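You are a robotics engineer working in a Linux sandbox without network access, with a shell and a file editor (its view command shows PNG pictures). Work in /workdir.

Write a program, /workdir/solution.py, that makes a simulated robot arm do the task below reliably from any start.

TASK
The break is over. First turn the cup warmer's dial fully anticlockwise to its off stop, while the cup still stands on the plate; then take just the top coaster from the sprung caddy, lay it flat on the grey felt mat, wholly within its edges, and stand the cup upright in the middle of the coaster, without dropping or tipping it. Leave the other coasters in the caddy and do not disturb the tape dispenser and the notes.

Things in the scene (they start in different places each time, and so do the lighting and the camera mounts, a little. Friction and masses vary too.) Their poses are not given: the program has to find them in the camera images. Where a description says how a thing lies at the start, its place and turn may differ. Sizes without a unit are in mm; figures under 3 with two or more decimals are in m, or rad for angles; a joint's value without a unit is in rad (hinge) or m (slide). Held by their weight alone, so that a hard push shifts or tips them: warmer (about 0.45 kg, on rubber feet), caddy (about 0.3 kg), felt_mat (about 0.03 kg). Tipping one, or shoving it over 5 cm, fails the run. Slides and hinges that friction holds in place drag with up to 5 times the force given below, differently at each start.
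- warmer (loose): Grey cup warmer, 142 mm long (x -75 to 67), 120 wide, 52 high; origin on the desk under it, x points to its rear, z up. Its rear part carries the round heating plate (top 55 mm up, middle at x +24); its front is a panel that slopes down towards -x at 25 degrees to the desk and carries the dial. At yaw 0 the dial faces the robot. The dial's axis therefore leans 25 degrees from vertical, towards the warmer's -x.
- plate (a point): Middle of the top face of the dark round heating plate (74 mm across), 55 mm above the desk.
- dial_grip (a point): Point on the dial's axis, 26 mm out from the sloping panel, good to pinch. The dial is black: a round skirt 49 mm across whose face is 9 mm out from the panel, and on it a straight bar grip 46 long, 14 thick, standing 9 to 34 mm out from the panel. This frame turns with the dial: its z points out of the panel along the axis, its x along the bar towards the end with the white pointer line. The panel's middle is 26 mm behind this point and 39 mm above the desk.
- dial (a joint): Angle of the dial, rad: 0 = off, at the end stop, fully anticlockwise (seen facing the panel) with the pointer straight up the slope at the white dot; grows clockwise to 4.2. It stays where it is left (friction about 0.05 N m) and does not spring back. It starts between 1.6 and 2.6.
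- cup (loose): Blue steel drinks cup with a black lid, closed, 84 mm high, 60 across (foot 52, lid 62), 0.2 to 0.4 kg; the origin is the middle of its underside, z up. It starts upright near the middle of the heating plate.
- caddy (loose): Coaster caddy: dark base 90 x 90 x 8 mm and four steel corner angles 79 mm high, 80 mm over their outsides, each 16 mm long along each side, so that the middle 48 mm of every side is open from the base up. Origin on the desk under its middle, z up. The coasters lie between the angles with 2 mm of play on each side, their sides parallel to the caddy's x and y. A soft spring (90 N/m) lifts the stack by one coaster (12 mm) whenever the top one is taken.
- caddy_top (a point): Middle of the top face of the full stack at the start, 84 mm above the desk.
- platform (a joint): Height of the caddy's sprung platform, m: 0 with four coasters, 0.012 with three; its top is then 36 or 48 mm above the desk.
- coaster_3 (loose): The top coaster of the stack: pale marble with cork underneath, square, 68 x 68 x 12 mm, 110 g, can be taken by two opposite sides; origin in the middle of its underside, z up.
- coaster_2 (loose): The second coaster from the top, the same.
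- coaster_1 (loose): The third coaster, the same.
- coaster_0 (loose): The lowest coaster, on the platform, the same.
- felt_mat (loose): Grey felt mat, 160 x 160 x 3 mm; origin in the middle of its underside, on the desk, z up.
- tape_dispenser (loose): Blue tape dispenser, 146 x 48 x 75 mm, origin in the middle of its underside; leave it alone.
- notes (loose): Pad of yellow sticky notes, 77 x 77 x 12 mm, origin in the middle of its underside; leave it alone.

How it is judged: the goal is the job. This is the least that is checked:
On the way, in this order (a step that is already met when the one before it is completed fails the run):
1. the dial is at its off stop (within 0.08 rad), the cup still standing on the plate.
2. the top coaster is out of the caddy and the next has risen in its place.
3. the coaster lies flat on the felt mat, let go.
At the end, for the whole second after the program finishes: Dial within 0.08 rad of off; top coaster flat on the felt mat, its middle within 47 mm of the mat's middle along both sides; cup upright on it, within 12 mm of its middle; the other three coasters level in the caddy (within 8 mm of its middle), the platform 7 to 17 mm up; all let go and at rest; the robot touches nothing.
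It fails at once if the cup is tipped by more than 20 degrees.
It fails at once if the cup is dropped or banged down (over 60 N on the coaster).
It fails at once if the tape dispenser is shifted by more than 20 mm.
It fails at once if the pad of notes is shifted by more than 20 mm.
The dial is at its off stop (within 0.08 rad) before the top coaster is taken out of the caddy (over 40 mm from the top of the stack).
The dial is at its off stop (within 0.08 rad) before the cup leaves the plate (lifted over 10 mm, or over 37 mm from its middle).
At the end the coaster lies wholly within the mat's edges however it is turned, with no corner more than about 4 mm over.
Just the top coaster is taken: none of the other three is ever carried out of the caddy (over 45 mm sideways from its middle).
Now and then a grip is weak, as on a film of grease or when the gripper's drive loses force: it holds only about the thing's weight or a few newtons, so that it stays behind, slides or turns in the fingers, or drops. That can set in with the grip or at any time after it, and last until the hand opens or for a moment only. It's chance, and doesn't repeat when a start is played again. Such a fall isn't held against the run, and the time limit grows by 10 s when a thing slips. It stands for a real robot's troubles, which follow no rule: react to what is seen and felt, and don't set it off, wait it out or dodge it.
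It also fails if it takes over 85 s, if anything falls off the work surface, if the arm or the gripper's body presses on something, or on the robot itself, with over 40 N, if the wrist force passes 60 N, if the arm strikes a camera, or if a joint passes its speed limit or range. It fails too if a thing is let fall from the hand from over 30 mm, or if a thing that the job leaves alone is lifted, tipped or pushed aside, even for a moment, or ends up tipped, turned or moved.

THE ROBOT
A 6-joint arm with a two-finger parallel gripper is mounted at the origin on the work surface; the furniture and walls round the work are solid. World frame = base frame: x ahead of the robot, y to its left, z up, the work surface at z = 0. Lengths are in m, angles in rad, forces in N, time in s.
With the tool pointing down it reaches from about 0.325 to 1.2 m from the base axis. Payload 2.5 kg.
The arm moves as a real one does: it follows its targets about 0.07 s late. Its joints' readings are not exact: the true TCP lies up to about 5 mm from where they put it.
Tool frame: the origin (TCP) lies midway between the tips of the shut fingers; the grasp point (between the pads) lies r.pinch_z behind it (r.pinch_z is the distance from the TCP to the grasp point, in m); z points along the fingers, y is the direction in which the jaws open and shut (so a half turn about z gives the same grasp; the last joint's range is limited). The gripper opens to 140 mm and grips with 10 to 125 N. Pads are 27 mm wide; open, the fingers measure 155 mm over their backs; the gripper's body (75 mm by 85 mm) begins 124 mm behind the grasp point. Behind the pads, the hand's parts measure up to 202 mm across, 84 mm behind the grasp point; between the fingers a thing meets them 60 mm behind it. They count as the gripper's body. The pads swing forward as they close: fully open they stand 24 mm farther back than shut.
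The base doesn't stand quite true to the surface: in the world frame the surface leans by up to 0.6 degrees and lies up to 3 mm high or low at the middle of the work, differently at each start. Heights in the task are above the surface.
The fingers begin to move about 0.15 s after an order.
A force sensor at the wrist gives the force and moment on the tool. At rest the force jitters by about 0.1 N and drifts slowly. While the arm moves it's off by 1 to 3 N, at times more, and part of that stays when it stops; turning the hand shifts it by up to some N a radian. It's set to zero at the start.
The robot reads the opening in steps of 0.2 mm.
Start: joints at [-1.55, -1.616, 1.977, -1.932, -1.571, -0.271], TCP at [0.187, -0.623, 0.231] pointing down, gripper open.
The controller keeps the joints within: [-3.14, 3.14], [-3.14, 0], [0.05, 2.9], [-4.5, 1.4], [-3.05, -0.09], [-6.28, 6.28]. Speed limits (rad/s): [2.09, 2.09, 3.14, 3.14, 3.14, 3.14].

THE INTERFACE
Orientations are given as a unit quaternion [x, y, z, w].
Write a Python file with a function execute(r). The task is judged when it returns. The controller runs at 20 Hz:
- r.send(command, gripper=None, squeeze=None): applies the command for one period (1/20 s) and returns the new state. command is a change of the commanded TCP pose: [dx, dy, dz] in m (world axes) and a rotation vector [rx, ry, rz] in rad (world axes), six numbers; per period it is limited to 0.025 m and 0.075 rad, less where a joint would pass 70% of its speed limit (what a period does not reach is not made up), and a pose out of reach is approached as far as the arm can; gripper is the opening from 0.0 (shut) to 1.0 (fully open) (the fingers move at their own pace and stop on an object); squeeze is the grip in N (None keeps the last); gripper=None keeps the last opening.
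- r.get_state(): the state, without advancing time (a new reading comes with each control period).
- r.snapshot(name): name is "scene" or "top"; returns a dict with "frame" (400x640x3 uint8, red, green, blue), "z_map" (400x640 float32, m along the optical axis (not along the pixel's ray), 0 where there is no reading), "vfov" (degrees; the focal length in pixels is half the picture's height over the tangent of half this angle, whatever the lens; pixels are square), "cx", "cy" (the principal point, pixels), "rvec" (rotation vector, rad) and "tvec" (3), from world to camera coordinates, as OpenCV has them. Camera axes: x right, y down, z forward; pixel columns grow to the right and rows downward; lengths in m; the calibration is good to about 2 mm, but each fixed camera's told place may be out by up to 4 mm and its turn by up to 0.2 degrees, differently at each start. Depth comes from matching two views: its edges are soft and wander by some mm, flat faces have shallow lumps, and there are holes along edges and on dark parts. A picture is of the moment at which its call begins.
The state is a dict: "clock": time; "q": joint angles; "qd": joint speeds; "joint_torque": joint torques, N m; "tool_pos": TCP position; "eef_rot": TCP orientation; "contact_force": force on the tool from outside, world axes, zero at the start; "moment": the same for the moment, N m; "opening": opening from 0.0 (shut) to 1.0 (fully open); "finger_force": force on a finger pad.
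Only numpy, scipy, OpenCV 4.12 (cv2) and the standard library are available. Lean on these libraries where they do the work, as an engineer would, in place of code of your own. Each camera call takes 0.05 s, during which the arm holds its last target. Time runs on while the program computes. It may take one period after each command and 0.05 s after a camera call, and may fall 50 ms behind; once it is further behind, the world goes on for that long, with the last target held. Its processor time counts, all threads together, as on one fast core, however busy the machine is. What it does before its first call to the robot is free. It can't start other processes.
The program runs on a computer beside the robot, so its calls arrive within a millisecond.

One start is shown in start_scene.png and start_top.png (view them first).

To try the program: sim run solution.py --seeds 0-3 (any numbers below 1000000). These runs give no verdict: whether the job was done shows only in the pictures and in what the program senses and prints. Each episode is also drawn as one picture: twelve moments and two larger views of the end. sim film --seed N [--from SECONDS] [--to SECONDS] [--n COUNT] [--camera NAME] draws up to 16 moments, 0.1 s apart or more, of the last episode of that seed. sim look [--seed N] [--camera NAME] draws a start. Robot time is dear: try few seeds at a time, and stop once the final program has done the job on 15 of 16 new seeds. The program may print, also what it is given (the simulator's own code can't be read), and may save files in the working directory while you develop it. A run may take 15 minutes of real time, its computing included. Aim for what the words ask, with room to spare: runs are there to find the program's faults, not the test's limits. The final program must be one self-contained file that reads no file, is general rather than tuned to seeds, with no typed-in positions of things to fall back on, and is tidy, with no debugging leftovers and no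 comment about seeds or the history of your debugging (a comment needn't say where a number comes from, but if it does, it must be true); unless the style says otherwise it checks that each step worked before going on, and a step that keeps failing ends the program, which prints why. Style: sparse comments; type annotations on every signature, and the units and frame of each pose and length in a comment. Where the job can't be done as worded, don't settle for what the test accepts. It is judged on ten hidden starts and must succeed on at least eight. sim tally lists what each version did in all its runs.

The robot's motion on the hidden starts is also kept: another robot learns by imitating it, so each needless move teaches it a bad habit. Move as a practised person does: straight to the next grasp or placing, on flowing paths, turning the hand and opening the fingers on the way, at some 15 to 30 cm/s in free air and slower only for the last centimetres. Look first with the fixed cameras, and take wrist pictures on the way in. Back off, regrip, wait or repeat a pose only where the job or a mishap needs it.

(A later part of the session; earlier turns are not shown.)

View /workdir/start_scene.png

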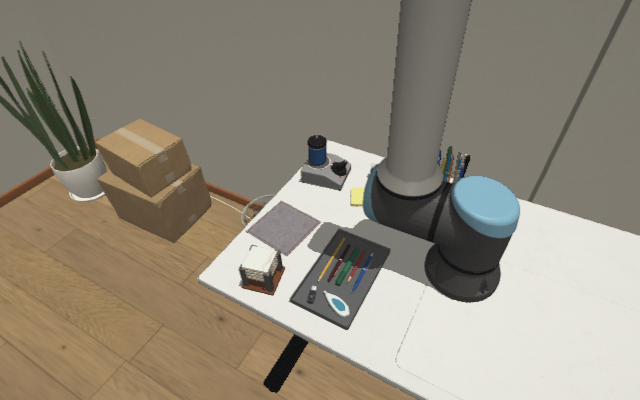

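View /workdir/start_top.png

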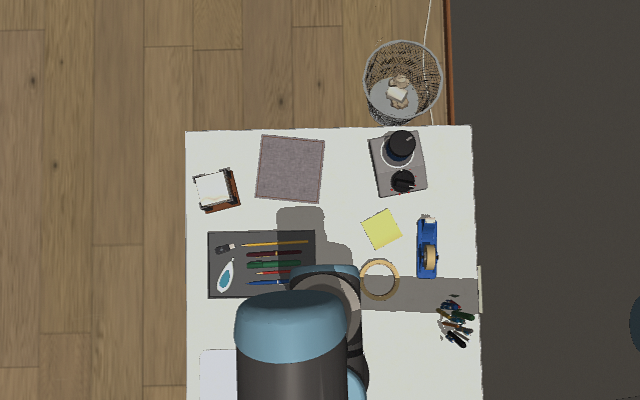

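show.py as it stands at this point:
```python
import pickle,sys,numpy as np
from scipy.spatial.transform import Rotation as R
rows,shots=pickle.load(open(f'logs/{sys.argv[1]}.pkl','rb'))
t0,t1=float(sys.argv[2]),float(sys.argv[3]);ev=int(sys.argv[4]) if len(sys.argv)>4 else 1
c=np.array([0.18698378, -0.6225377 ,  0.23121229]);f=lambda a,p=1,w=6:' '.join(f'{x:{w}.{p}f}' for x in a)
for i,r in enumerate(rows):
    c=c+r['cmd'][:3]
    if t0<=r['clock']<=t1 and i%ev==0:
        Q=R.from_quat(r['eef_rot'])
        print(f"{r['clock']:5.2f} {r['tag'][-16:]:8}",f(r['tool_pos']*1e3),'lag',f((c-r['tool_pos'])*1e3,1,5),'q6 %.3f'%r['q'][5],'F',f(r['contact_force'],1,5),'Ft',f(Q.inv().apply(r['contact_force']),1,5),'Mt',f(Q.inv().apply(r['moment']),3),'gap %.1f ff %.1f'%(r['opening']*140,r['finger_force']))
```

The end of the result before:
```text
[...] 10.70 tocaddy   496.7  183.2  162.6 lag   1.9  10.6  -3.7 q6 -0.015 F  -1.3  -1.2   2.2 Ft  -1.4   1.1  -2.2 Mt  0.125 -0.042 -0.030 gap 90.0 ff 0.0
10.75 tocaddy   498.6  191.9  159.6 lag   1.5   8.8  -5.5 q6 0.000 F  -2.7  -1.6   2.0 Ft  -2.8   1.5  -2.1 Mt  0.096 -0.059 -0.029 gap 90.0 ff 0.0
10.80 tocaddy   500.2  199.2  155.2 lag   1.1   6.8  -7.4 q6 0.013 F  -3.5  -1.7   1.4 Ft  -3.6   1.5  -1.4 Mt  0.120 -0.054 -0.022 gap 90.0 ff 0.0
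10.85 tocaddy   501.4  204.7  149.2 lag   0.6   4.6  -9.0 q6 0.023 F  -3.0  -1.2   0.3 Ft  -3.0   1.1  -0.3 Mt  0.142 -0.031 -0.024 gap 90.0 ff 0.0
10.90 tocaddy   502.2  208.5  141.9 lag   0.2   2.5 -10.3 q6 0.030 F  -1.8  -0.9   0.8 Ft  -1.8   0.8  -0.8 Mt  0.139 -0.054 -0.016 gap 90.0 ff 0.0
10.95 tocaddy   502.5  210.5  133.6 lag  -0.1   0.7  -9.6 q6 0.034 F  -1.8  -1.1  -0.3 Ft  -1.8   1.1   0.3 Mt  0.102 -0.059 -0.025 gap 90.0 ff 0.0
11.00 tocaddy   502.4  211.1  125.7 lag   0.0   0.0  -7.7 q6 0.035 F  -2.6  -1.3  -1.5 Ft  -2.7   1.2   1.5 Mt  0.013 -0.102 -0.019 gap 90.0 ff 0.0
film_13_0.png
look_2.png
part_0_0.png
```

View /workdir/pics/film_13_0.png

```bash
cd /workdir; python3 show.py 0 11.2 24 2 | cut -c1-175; python3 - <<'E'
import pickle,cv2,numpy as np
rows,shots=pickle.load(open('logs/0.pkl','rb'))
a=[s[2]['frame'][...,::-1] for s in shots[3:9]]
cv2.imwrite('D.png',np.vstack([np.hstack(a[i:i+2]) for i in (0,2,4)]))
E
```

View /workdir/D.png

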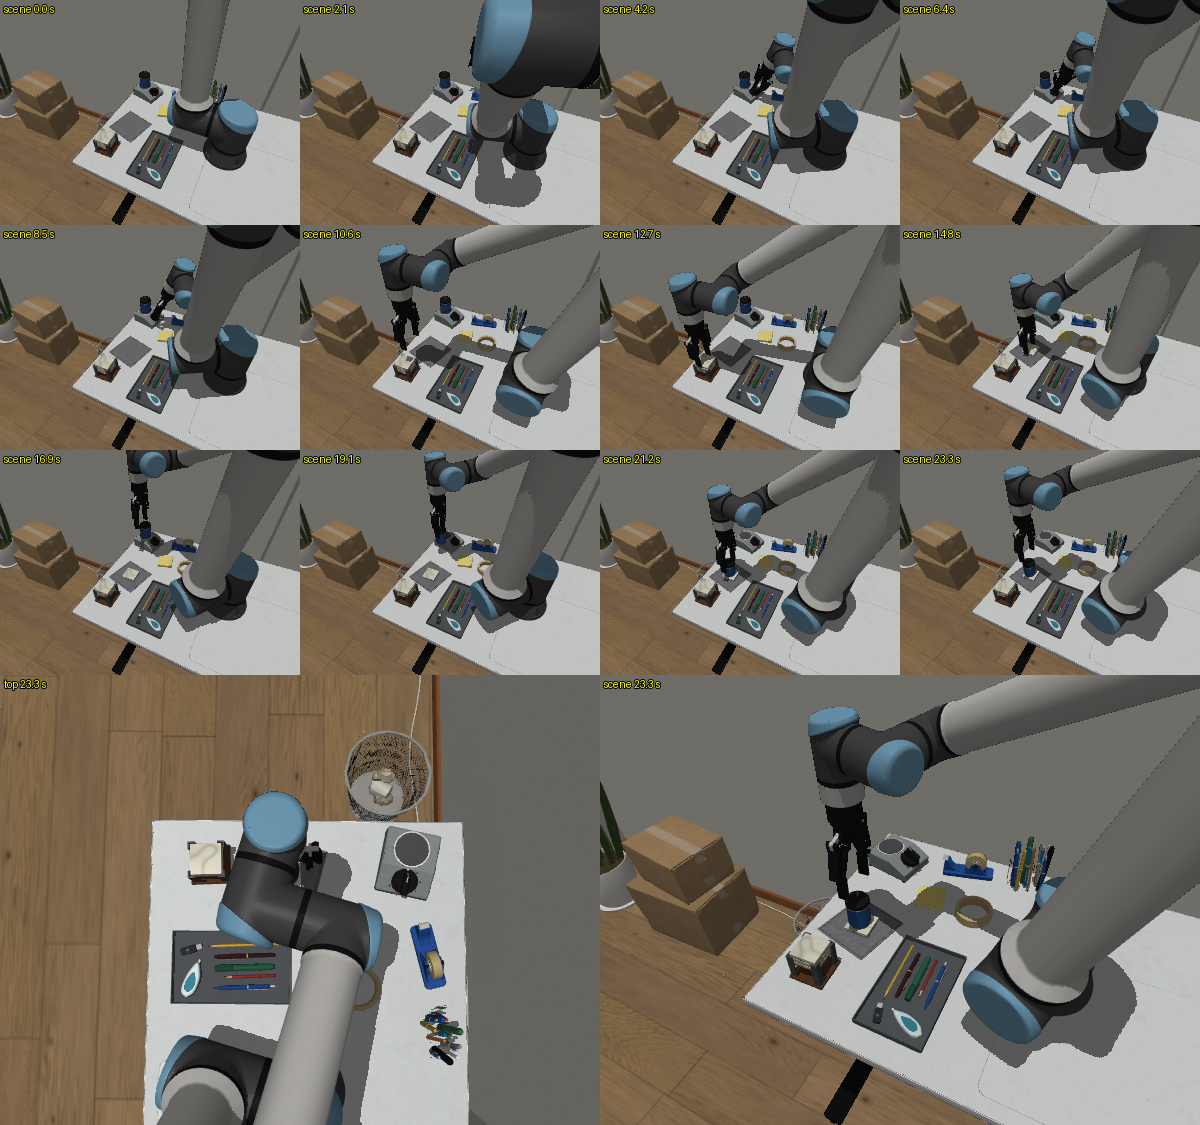

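```text
11.35 look      502.7  211.2  109.5 lag   0.4   0.0  -2.1 q6 0.035 F  -3.3  -1.5   0.9 Ft  -3.4   1.3  -0.9 Mt -0.041 -0.117 -0.023 gap 90.0 ff 0.0
11.45 look      504.2  211.3  104.4 lag   1.1   0.1  -6.0 q6 0.035 F  -3.1  -1.8   0.4 Ft  -3.2   1.7  -0.4 Mt -0.022 -0.135 -0.024 gap 90.0 ff 0.0
11.55 look      506.6  211.5   93.7 lag   1.3   0.1  -6.9 q6 0.035 F  -3.0  -1.5  -0.4 Ft  -3.0   1.4   0.4 Mt -0.045 -0.100 -0.029 gap 90.0 ff 0.0
11.65 look      508.4  211.6   83.9 lag   0.9   0.1  -3.0 q6 0.035 F  -2.5  -1.5  -0.4 Ft  -2.5   1.4   0.4 Mt -0.047 -0.070 -0.044 gap 90.0 ff 0.0
11.75 look      509.2  211.7   80.1 lag   0.3   0.1  -0.1 q6 0.035 F  -2.6  -1.9  -0.5 Ft  -2.7   1.8   0.5 Mt -0.041 -0.088 -0.018 gap 90.0 ff 0.0
11.85 close     509.5  211.7   79.8 lag   0.1   0.0   0.2 q6 0.035 F  -2.9  -1.5   0.1 Ft  -3.0   1.4  -0.1 Mt -0.039 -0.084 -0.011 gap 90.0 ff 0.0
11.95 close     509.6  211.7   80.0 lag   0.0   0.0   0.0 q6 0.035 F  -2.7  -1.5  -0.2 Ft  -2.7   1.4   0.2 Mt -0.045 -0.084 -0.028 gap 90.0 ff 0.0
12.05 close     509.6  211.8   80.0 lag  -0.0  -0.0  -0.0 q6 0.035 F  -4.9   6.9   0.5 Ft  -4.7  -7.0  -0.5 Mt  2.713 -0.619 -0.070 gap 67.7 ff 3.7
12.15 close     509.6  211.7   80.0 lag   0.0  -0.0  -0.0 q6 0.035 F  -2.9  -1.1   0.2 Ft  -2.9   1.0  -0.2 Mt  0.099 -0.124 -0.031 gap 65.5 ff 30.4
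12.25 close     509.6  211.7   80.0 lag   0.0  -0.0  -0.0 q6 0.035 F  -2.8  -1.1   0.1 Ft  -2.8   1.0  -0.1 Mt  0.079 -0.120 -0.029 gap 65.5 ff 30.4
12.35 close     509.6  211.7   80.0 lag   0.0  -0.0  -0.0 q6 0.035 F  -2.8  -1.2   0.1 Ft  -2.8   1.0  -0.1 Mt  0.098 -0.128 -0.022 gap 65.5 ff 30.4
12.45 close     509.6  211.7   80.0 lag   0.0  -0.0  -0.0 q6 0.035 F  -2.9  -1.2   0.2 Ft  -3.0   1.1  -0.2 Mt  0.085 -0.144 -0.011 gap 65.5 ff 30.4
12.55 carry     509.5  211.7   80.1 lag   0.0  -0.0   0.8 q6 0.035 F  -2.6  -1.1  -0.3 Ft  -2.7   1.0   0.3 Mt  0.062 -0.020 -0.013 gap 65.5 ff 30.4
12.65 carry     509.3  211.7   82.9 lag   0.3   0.0   4.6 q6 0.035 F  -2.8  -1.3  -1.6 Ft  -2.8   1.2   1.6 Mt -0.035 -0.068 -0.015 gap 65.5 ff 30.5
12.75 carry     509.1  211.7   92.0 lag   0.4   0.1   8.9 q6 0.035 F  -3.9  -1.8  -1.8 Ft  -4.0   1.7   1.8 Mt -0.043 -0.123 -0.021 gap 65.5 ff 30.5
12.85 carry     509.3  211.2  107.0 lag  -0.0  -1.6   9.0 q6 0.035 F  -3.4  -0.5  -0.2 Ft  -3.5   0.3   0.2 Mt  0.102 -0.084 -0.028 gap 65.5 ff 30.6
12.95 carry     509.0  206.4  119.7 lag  -1.2  -6.0   4.1 q6 0.025 F  -2.7  -0.6   0.9 Ft  -2.7   0.5  -0.9 Mt  0.156 -0.046 -0.043 gap 65.5 ff 30.6
13.05 carry     507.1  194.3  124.9 lag  -2.0 -10.5   0.1 q6 0.002 F  -2.6  -0.6   0.3 Ft  -2.6   0.5  -0.3 Mt  0.145 -0.033 -0.012 gap 65.5 ff 30.6
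13.15 carry     503.8  174.8  125.1 lag  -2.4 -14.5  -0.1 q6 -0.036 F  -1.9  -0.8  -1.2 Ft  -2.0   0.7   1.2 Mt  0.155 -0.061 -0.017 gap 65.5 ff 30.6
13.25 carry     499.8  149.6  125.0 lag  -2.6 -16.3   0.0 q6 -0.087 F  -2.6  -0.8  -1.1 Ft  -2.6   0.7   1.1 Mt  0.004 -0.070 -0.017 gap 65.5 ff 30.6
13.35 carry     495.6  123.1  124.9 lag  -2.3 -14.7  -0.4 q6 -0.142 F  -1.9  -2.2  -0.5 Ft  -1.9   2.1   0.5 Mt -0.146 -0.111 -0.027 gap 65.5 ff 30.6
13.45 carry     492.1  100.0  123.3 lag  -2.0 -12.0  -2.5 q6 -0.191 F  -3.1  -1.2   1.0 Ft  -3.2   1.0  -1.0 Mt -0.157 -0.104 -0.031 gap 65.5 ff 30.6
13.55 carry     489.1   81.3  118.3 lag  -1.6  -9.4  -4.5 q6 -0.231 F  -3.3  -1.4  -0.4 Ft  -3.3   1.2   0.4 Mt -0.134 -0.107 -0.024 gap 65.5 ff 30.6
13.65 carry     486.8   66.3  109.9 lag  -1.4  -7.5  -6.8 q6 -0.264 F  -3.5  -2.0  -0.7 Ft  -3.6   1.8   0.7 Mt -0.144 -0.098 -0.015 gap 65.5 ff 30.6
13.75 carry     485.0   54.8   97.8 lag  -1.0  -5.4  -9.0 q6 -0.289 F  -3.3  -1.5   0.2 Ft  -3.3   1.4  -0.2 Mt -0.119 -0.099 -0.022 gap 65.5 ff 30.6
13.85 carry     483.7   46.9   82.1 lag  -0.7  -3.1 -10.9 q6 -0.307 F  -3.6  -1.9   0.0 Ft  -3.6   1.8  -0.0 Mt -0.123 -0.109 -0.021 gap 65.5 ff 30.6
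13.95 carry     483.1   42.8   63.2 lag  -0.4  -0.9 -13.0 q6 -0.316 F  -4.2  -2.3   0.3 Ft  -4.3   2.1  -0.3 Mt -0.126 -0.114 -0.016 gap 65.5 ff 30.6
14.05 carry     482.7   41.8   42.6 lag   0.1   0.0 -10.3 q6 -0.318 F  -3.5  -0.9  -2.1 Ft  -3.5   0.8   2.1 Mt -0.051 -0.110 -0.013 gap 65.5 ff 30.5
14.15 carry     482.3   41.9   27.1 lag   0.4  -0.1  -6.0 q6 -0.318 F  -3.2  -0.3  -2.3 Ft  -3.2   0.2   2.3 Mt -0.039 -0.090 -0.022 gap 65.5 ff 30.6
14.25 carry     482.3   41.9   18.6 lag   0.5  -0.1  -2.0 q6 -0.318 F  -2.9  -1.5  -2.3 Ft  -2.9   1.4   2.3 Mt -0.025 -0.099 -0.028 gap 65.5 ff 30.6
14.35 touch     482.4   41.9   15.8 lag   0.3  -0.1  -0.5 q6 -0.318 F  -2.8  -1.4  -1.2 Ft  -2.9   1.3   1.2 Mt -0.040 -0.091 -0.042 gap 65.5 ff 30.6
14.45 touch     482.6   41.9   14.8 lag   0.1  -0.0  -0.6 q6 -0.318 F  -3.0  -1.4  -1.0 Ft  -3.0   1.3   1.0 Mt -0.049 -0.075 -0.022 gap 65.5 ff 30.6
14.55 touch     482.7   41.9   13.6 lag   0.1  -0.0  -0.6 q6 -0.318 F  -2.9  -1.4  -1.0 Ft  -3.0   1.3   1.0 Mt -0.046 -0.086 -0.028 gap 65.5 ff 30.6
14.65 touch     482.7   41.9   12.4 lag   0.1  -0.0  -0.7 q6 -0.318 F  -3.0  -1.6  -1.0 Ft  -3.1   1.5   1.0 Mt -0.031 -0.098 -0.033 gap 65.5 ff 30.6
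14.75 touch     482.7   41.9   11.2 lag   0.1  -0.0  -0.7 q6 -0.318 F  -3.0  -1.6  -1.0 Ft  -3.1   1.4   1.0 Mt -0.027 -0.097 -0.031 gap 65.5 ff 30.6
14.85 open      483.0   41.8   10.4 lag  -0.3   0.1  -0.4 q6 -0.318 F  -6.4  -0.7  14.3 Ft  -6.4   0.5 -14.3 Mt  0.511 -1.319 -0.040 gap 65.5 ff 31.7
14.95 open      483.3   41.7   10.4 lag  -0.5   0.1  -0.5 q6 -0.318 F  -6.0  -0.8  12.4 Ft  -6.1   0.5 -12.4 Mt  0.460 -1.219 -0.035 gap 65.5 ff 31.6
15.05 open      482.8   41.8   10.0 lag  -0.1   0.0  -0.1 q6 -0.318 F  -3.0  -1.5   0.4 Ft  -3.1   1.4  -0.4 Mt -0.043 -0.116 -0.021 gap 87.7 ff 0.0
15.15 open      482.8   41.8   10.0 lag  -0.0   0.0  -0.0 q6 -0.318 F  -3.2  -1.4   0.1 Ft  -3.3   1.3  -0.1 Mt -0.050 -0.102 -0.031 gap 90.0 ff 0.0
15.25 tocup     482.6   41.9   10.9 lag   0.1  -0.0   2.5 q6 -0.318 F  -2.9  -1.2  -0.8 Ft  -2.9   1.1   0.8 Mt -0.033 -0.116 -0.009 gap 90.0 ff 0.0
15.35 tocup     482.4   41.9   16.8 lag   0.3  -0.1   6.8 q6 -0.318 F  -2.8  -1.9  -1.7 Ft  -2.8   1.8   1.7 Mt -0.036 -0.124 -0.018 gap 90.0 ff 0.0
15.45 tocup     482.4   41.9   29.6 lag   0.4  -0.1  11.0 q6 -0.318 F  -2.4  -0.8  -0.6 Ft  -2.5   0.7   0.6 Mt -0.046 -0.116 -0.023 gap 90.0 ff 0.0
15.55 tocup     482.4   41.9   49.3 lag   0.3  -0.1  15.1 q6 -0.318 F  -3.3  -2.4  -1.6 Ft  -3.4   2.3   1.6 Mt -0.046 -0.132 -0.028 gap 90.0 ff 0.0
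15.65 tocup     482.7   41.7   74.4 lag   0.1  -0.6  14.8 q6 -0.319 F  -2.0  -2.6   0.2 Ft  -2.1   2.6  -0.2 Mt  0.004 -0.116 -0.027 gap 90.0 ff 0.0
15.75 tocup     483.4   39.9   97.3 lag   0.1  -2.1  11.8 q6 -0.322 F  -1.8  -1.4   0.5 Ft  -1.8   1.3  -0.5 Mt  0.019 -0.103 -0.022 gap 90.0 ff 0.0
15.85 tocup     484.1   35.5  116.5 lag   0.6  -4.0  10.5 q6 -0.331 F  -2.6  -0.7   0.1 Ft  -2.6   0.6  -0.1 Mt  0.046 -0.120 -0.026 gap 90.0 ff 0.0
15.95 tocup     485.5   27.8  133.5 lag   1.0  -6.0   9.0 q6 -0.346 F  -2.9  -0.4   0.3 Ft  -2.9   0.3  -0.3 Mt  0.040 -0.114 -0.021 gap 90.0 ff 0.0
16.05 tocup     487.5   16.8  147.8 lag   1.3  -7.9   7.0 q6 -0.368 F  -2.8  -1.7   0.7 Ft  -2.8   1.6  -0.7 Mt  0.019 -0.115 -0.026 gap 90.0 ff 0.0
16.15 tocup     490.1    2.9  158.7 lag   1.6  -9.7   5.1 q6 -0.395 F  -2.3  -0.7  -0.1 Ft  -2.3   0.6   0.1 Mt  0.047 -0.111 -0.014 gap 90.0 ff 0.0
16.25 tocup     493.1  -13.7  166.4 lag   1.8 -11.0   3.1 q6 -0.426 F  -2.5  -1.8   0.4 Ft  -2.6   1.7  -0.4 Mt  0.011 -0.118 -0.016 gap 90.0 ff 0.0
16.35 tocup     496.6  -32.8  170.9 lag   2.1 -12.7   1.4 q6 -0.461 F  -2.7  -1.6   0.5 Ft  -2.8   1.5  -0.5 Mt  0.027 -0.121 -0.021 gap 90.0 ff 0.0
16.45 tocup     500.7  -55.0  172.7 lag   2.6 -15.4  -0.0 q6 -0.500 F  -4.4  -1.3   0.5 Ft  -4.5   1.1  -0.5 Mt  0.089 -0.114 -0.028 gap 90.0 ff 0.0
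16.55 tocup     505.4  -81.1  172.8 lag   2.9 -16.4  -0.1 q6 -0.544 F  -3.6  -1.1  -0.3 Ft  -3.7   1.0   0.3 Mt -0.026 -0.108 -0.026 gap 90.0 ff 0.0
16.65 tocup     510.3 -108.2  172.7 lag   2.9 -16.4  -0.1 q6 -0.587 F  -2.8  -1.7   0.4 Ft  -2.9   1.6  -0.4 Mt -0.033 -0.091 -0.031 gap 90.0 ff 0.0
16.75 tocup     515.3 -135.4  172.7 lag   2.9 -16.4  -0.0 q6 -0.627 F  -3.2  -1.2   0.4 Ft  -3.3   1.1  -0.4 Mt -0.054 -0.109 -0.023 gap 90.0 ff 0.0
16.85 tocup     520.2 -162.5  172.7 lag   2.9 -16.4  -0.0 q6 -0.665 F  -2.4  -1.9   0.5 Ft  -2.5   1.8  -0.5 Mt -0.052 -0.101 -0.013 gap 90.0 ff 0.0
16.95 tocup     525.1 -189.3  172.7 lag   2.6 -14.8  -0.0 q6 -0.700 F  -2.6  -2.9  -0.1 Ft  -2.7   2.8   0.1 Mt -0.166 -0.092 -0.011 gap 90.0 ff 0.0
17.05 tocup     529.3 -212.0  172.5 lag   1.9 -10.6  -1.2 q6 -0.728 F  -2.1  -3.4   1.2 Ft  -2.2   3.3  -1.2 Mt -0.210 -0.056 -0.025 gap 90.0 ff 0.0
17.15 tocup     532.3 -227.7  168.8 lag   0.8  -5.7  -5.5 q6 -0.747 F  -2.9  -2.1   2.2 Ft  -3.0   2.0  -2.2 Mt -0.246 -0.069 -0.020 gap 90.0 ff 0.0
17.25 tocup     533.8 -235.8  157.9 lag  -0.0  -1.3 -10.3 q6 -0.756 F  -2.8  -2.8   2.0 Ft  -2.9   2.7  -2.0 Mt -0.231 -0.072 -0.024 gap 90.0 ff 0.0
17.35 tocup     534.1 -237.5  139.8 lag  -0.3   0.4 -11.9 q6 -0.758 F  -3.0  -1.8  -0.8 Ft  -3.0   1.7   0.8 Mt -0.081 -0.098 -0.026 gap 90.0 ff 0.0
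17.45 tocup     533.7 -237.1  121.9 lag   0.2  -0.1  -7.6 q6 -0.758 F  -3.3  -1.4  -2.0 Ft  -3.4   1.3   2.0 Mt -0.034 -0.112 -0.039 gap 90.0 ff 0.0
17.55 tocup     533.6 -237.0  111.0 lag   0.2  -0.2  -3.4 q6 -0.758 F  -2.9  -0.7  -1.9 Ft  -3.0   0.6   1.9 Mt -0.032 -0.113 -0.022 gap 90.0 ff 0.0
17.75 close     533.7 -237.1  106.5 lag   0.1  -0.1   0.2 q6 -0.758 F  -3.0  -1.3   0.0 Ft  -3.1   1.2  -0.0 Mt -0.061 -0.090 -0.019 gap 90.0 ff 0.0
17.85 close     533.8 -237.1  106.6 lag   0.0  -0.0   0.0 q6 -0.758 F  -3.0  -1.2  -0.2 Ft  -3.1   1.1   0.2 Mt -0.031 -0.102 -0.029 gap 90.0 ff 0.0
17.95 close     533.8 -237.1  106.6 lag  -0.0   0.0   0.0 q6 -0.758 F  -3.1  -1.2  -0.1 Ft  -3.1   1.1   0.1 Mt -0.034 -0.102 -0.016 gap 67.7 ff 0.0
18.05 close     534.1 -237.4  107.0 lag  -0.3   0.3  -0.3 q6 -0.758 F  -2.9  -1.8   3.9 Ft  -2.9   1.7  -3.9 Mt -0.178 -0.098 -0.030 gap 60.3 ff 39.8
18.15 close     534.1 -237.4  107.0 lag  -0.3   0.3  -0.3 q6 -0.758 F  -2.7  -1.8   3.9 Ft  -2.8   1.7  -3.9 Mt -0.173 -0.111 -0.049 gap 60.3 ff 39.8
18.25 close     534.1 -237.4  107.0 lag  -0.3   0.3  -0.3 q6 -0.758 F  -2.9  -1.8   4.0 Ft  -3.0   1.7  -4.0 Mt -0.185 -0.104 -0.031 gap 60.3 ff 39.8
18.35 close     534.1 -237.4  107.0 lag  -0.3   0.3  -0.3 q6 -0.758 F  -2.9  -1.8   3.7 Ft  -2.9   1.7  -3.7 Mt -0.161 -0.103 -0.038 gap 60.3 ff 39.8
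18.45 carry     534.0 -237.4  107.1 lag  -0.2   0.2   0.5 q6 -0.758 F  -2.5  -2.0  -0.2 Ft  -2.6   1.9   0.2 Mt -0.226  0.058 -0.023 gap 60.3 ff 40.2
18.55 carry     533.4 -236.8  109.4 lag   0.4  -0.3   5.0 q6 -0.758 F  -3.5  -1.1  -4.2 Ft  -3.5   1.0   4.2 Mt -0.006 -0.126 -0.034 gap 60.3 ff 40.6
18.65 carry     533.3 -235.8  118.3 lag  -0.1   2.4   6.6 q6 -0.757 F  -3.1  -2.3  -3.6 Ft  -3.2   2.2   3.6 Mt -0.275 -0.067 -0.031 gap 60.3 ff 40.6
18.75 carry     532.5 -229.5  126.8 lag  -1.5   7.6   1.8 q6 -0.749 F  -2.4  -3.6  -0.7 Ft  -2.5   3.5   0.7 Mt -0.371 -0.016 -0.016 gap 60.3 ff 40.6
18.85 carry     529.8 -214.9  128.6 lag  -2.2  12.0   0.0 q6 -0.732 F  -3.1  -1.9  -3.2 Ft  -3.2   1.7   3.2 Mt -0.314 -0.065 -0.016 gap 60.3 ff 40.6
18.95 carry     525.7 -193.1  128.5 lag  -2.8  15.7   0.2 q6 -0.705 F  -2.6  -1.7  -3.6 Ft  -2.6   1.6   3.6 Mt -0.275 -0.057 -0.030 gap 60.3 ff 40.6
19.05 carry     520.8 -166.5  128.4 lag  -2.9  16.3   0.2 q6 -0.671 F  -3.4  -1.9  -2.8 Ft  -3.5   1.8   2.9 Mt -0.044 -0.097 -0.022 gap 60.3 ff 40.6
19.15 carry     515.8 -139.2  128.4 lag  -2.9  16.3   0.2 q6 -0.633 F  -3.7  -2.5  -2.4 Ft  -3.8   2.3   2.4 Mt -0.030 -0.072 -0.015 gap 60.3 ff 40.6
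19.25 carry     510.8 -111.9  128.4 lag  -2.9  16.2   0.2 q6 -0.592 F  -4.8  -1.5  -2.8 Ft  -4.8   1.4   2.9 Mt -0.030 -0.068 -0.024 gap 60.3 ff 40.6
19.35 carry     505.8  -84.6  128.4 lag  -2.9  16.2   0.2 q6 -0.549 F  -2.8  -2.1  -4.6 Ft  -2.9   2.0   4.6 Mt -0.037 -0.098 -0.018 gap 60.3 ff 40.6
19.45 carry     500.8  -57.4  128.4 lag  -2.9  16.3   0.2 q6 -0.504 F  -3.8  -0.5  -2.8 Ft  -3.9   0.3   2.8 Mt -0.040 -0.074 -0.031 gap 60.3 ff 40.6
19.55 carry     495.8  -30.1  128.4 lag  -2.9  16.3   0.2 q6 -0.456 F  -3.0  -1.8  -3.9 Ft  -3.0   1.7   3.9 Mt -0.016 -0.102 -0.020 gap 60.3 ff 40.6
19.65 carry     490.9   -3.4  128.4 lag  -2.5  14.3  -0.2 q6 -0.407 F  -3.0   0.5  -2.6 Ft  -3.0  -0.6   2.6 Mt  0.169 -0.107 -0.024 gap 60.3 ff 40.6
19.75 carry     487.0   18.5  126.1 lag  -1.9  10.1  -4.0 q6 -0.365 F  -3.9  -0.5  -1.3 Ft  -3.9   0.3   1.3 Mt  0.204 -0.121 -0.016 gap 60.3 ff 40.6
19.85 carry     484.4   33.3  117.4 lag  -1.1   5.6  -8.2 q6 -0.336 F  -3.7  -0.6  -2.3 Ft  -3.7   0.5   2.3 Mt  0.239 -0.133 -0.021 gap 60.3 ff 40.6
19.95 carry     483.0   40.6  102.3 lag  -0.3   1.2 -10.1 q6 -0.321 F  -3.3  -1.0  -2.6 Ft  -3.3   0.9   2.6 Mt  0.217 -0.108 -0.023 gap 60.3 ff 40.6
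20.05 carry     482.3   42.1   86.9 lag   0.5  -0.2  -6.2 q6 -0.318 F  -3.3  -1.9  -5.3 Ft  -3.4   1.7   5.3 Mt  0.026 -0.133 -0.033 gap 60.3 ff 40.6
20.15 carry     482.1   42.1   78.0 lag   0.6  -0.2  -1.9 q6 -0.318 F  -2.8  -2.0  -4.0 Ft  -2.9   1.9   4.0 Mt -0.019 -0.101 -0.024 gap 60.3 ff 40.6
20.25 touch     482.2   42.0   75.2 lag   0.5  -0.2  -0.3 q6 -0.318 F  -3.0  -1.4  -3.3 Ft  -3.0   1.3   3.3 Mt -0.041 -0.091 -0.030 gap 60.3 ff 40.6
20.35 touch     482.4   41.9   74.1 lag   0.3  -0.1  -0.4 q6 -0.318 F  -3.0  -1.4  -3.0 Ft  -3.0   1.3   3.0 Mt -0.025 -0.079 -0.025 gap 60.3 ff 40.6
20.45 touch     482.5   41.9   73.0 lag   0.3  -0.1  -0.5 q6 -0.318 F  -2.9  -1.3  -2.9 Ft  -3.0   1.2   2.9 Mt -0.033 -0.087 -0.021 gap 60.3 ff 40.6
20.55 touch     482.5   41.9   71.8 lag   0.3  -0.1  -0.5 q6 -0.318 F  -2.9  -1.5  -3.0 Ft  -3.0   1.4   3.0 Mt -0.026 -0.080 -0.010 gap 60.3 ff 40.6
20.65 touch     482.5   41.9   70.6 lag   0.3  -0.1  -0.5 q6 -0.318 F  -2.7  -1.4  -3.0 Ft  -2.8   1.3   3.0 Mt -0.023 -0.103 -0.031 gap 60.3 ff 40.6
20.75 touch     482.5   41.9   69.4 lag   0.3  -0.1  -0.5 q6 -0.318 F  -3.0  -1.4  -3.1 Ft  -3.1   1.2   3.1 Mt -0.031 -0.097 -0.033 gap 60.3 ff 40.6
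20.85 touch     482.5   41.9   68.2 lag   0.3  -0.1  -0.5 q6 -0.318 F  -2.9  -1.5  -2.6 Ft  -3.0   1.4   2.6 Mt -0.032 -0.088 -0.037 gap 60.3 ff 40.6
20.95 open      483.2   41.8   67.7 lag  -0.4   0.0  -0.6 q6 -0.318 F  -7.5   1.8  17.7 Ft  -7.4  -2.1 -17.7 Mt  1.315 -1.670 -0.030 gap 60.3 ff 42.0
21.05 open      483.4   41.8   67.8 lag  -0.7   0.1  -0.7 q6 -0.318 F  -7.0   0.7  14.7 Ft  -6.9  -1.0 -14.7 Mt  0.870 -1.470 -0.022 gap 60.3 ff 41.8
21.15 open      482.8   41.8   67.2 lag  -0.1   0.0  -0.1 q6 -0.318 F  -2.8  -1.2   0.2 Ft  -2.9   1.1  -0.2 Mt -0.034 -0.105 -0.033 gap 82.7 ff 0.0
21.25 open      482.8   41.9   67.1 lag  -0.0  -0.0  -0.0 q6 -0.318 F  -2.9  -1.3   0.1 Ft  -2.9   1.2  -0.1 Mt -0.026 -0.109 -0.034 gap 90.0 ff 0.0
21.35 leave     482.6   41.9   68.0 lag   0.1  -0.0   2.5 q6 -0.318 F  -3.0  -1.4  -0.6 Ft  -3.0   1.3   0.6 Mt -0.032 -0.109 -0.023 gap 90.0 ff 0.0
21.45 leave     482.4   41.9   73.7 lag   0.3  -0.1   6.6 q6 -0.318 F  -3.1  -1.6  -1.1 Ft  -3.2   1.5   1.1 Mt -0.023 -0.112 -0.028 gap 90.0 ff 0.0
21.55 leave     482.4   41.9   86.2 lag   0.3  -0.1  10.7 q6 -0.318 F  -4.2  -0.6  -0.9 Ft  -4.2   0.4   0.9 Mt -0.034 -0.114 -0.010 gap 90.0 ff 0.0
21.65 leave     482.6   41.9  104.8 lag   0.2  -0.0  11.6 q6 -0.318 F  -3.1  -0.1   0.5 Ft  -3.1   0.0  -0.5 Mt -0.033 -0.105 -0.026 gap 90.0 ff 0.0
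21.75 leave     483.0   41.8  122.2 lag  -0.3   0.1   7.4 q6 -0.318 F  -2.8  -0.3   1.2 Ft  -2.8   0.2  -1.2 Mt -0.011 -0.069 -0.030 gap 90.0 ff 0.0
21.85 leave     483.1   41.8  133.0 lag  -0.4   0.1   3.2 q6 -0.318 F  -1.9  -1.4   2.1 Ft  -2.0   1.3  -2.1 Mt -0.031 -0.087 -0.021 gap 90.0 ff 0.0
```

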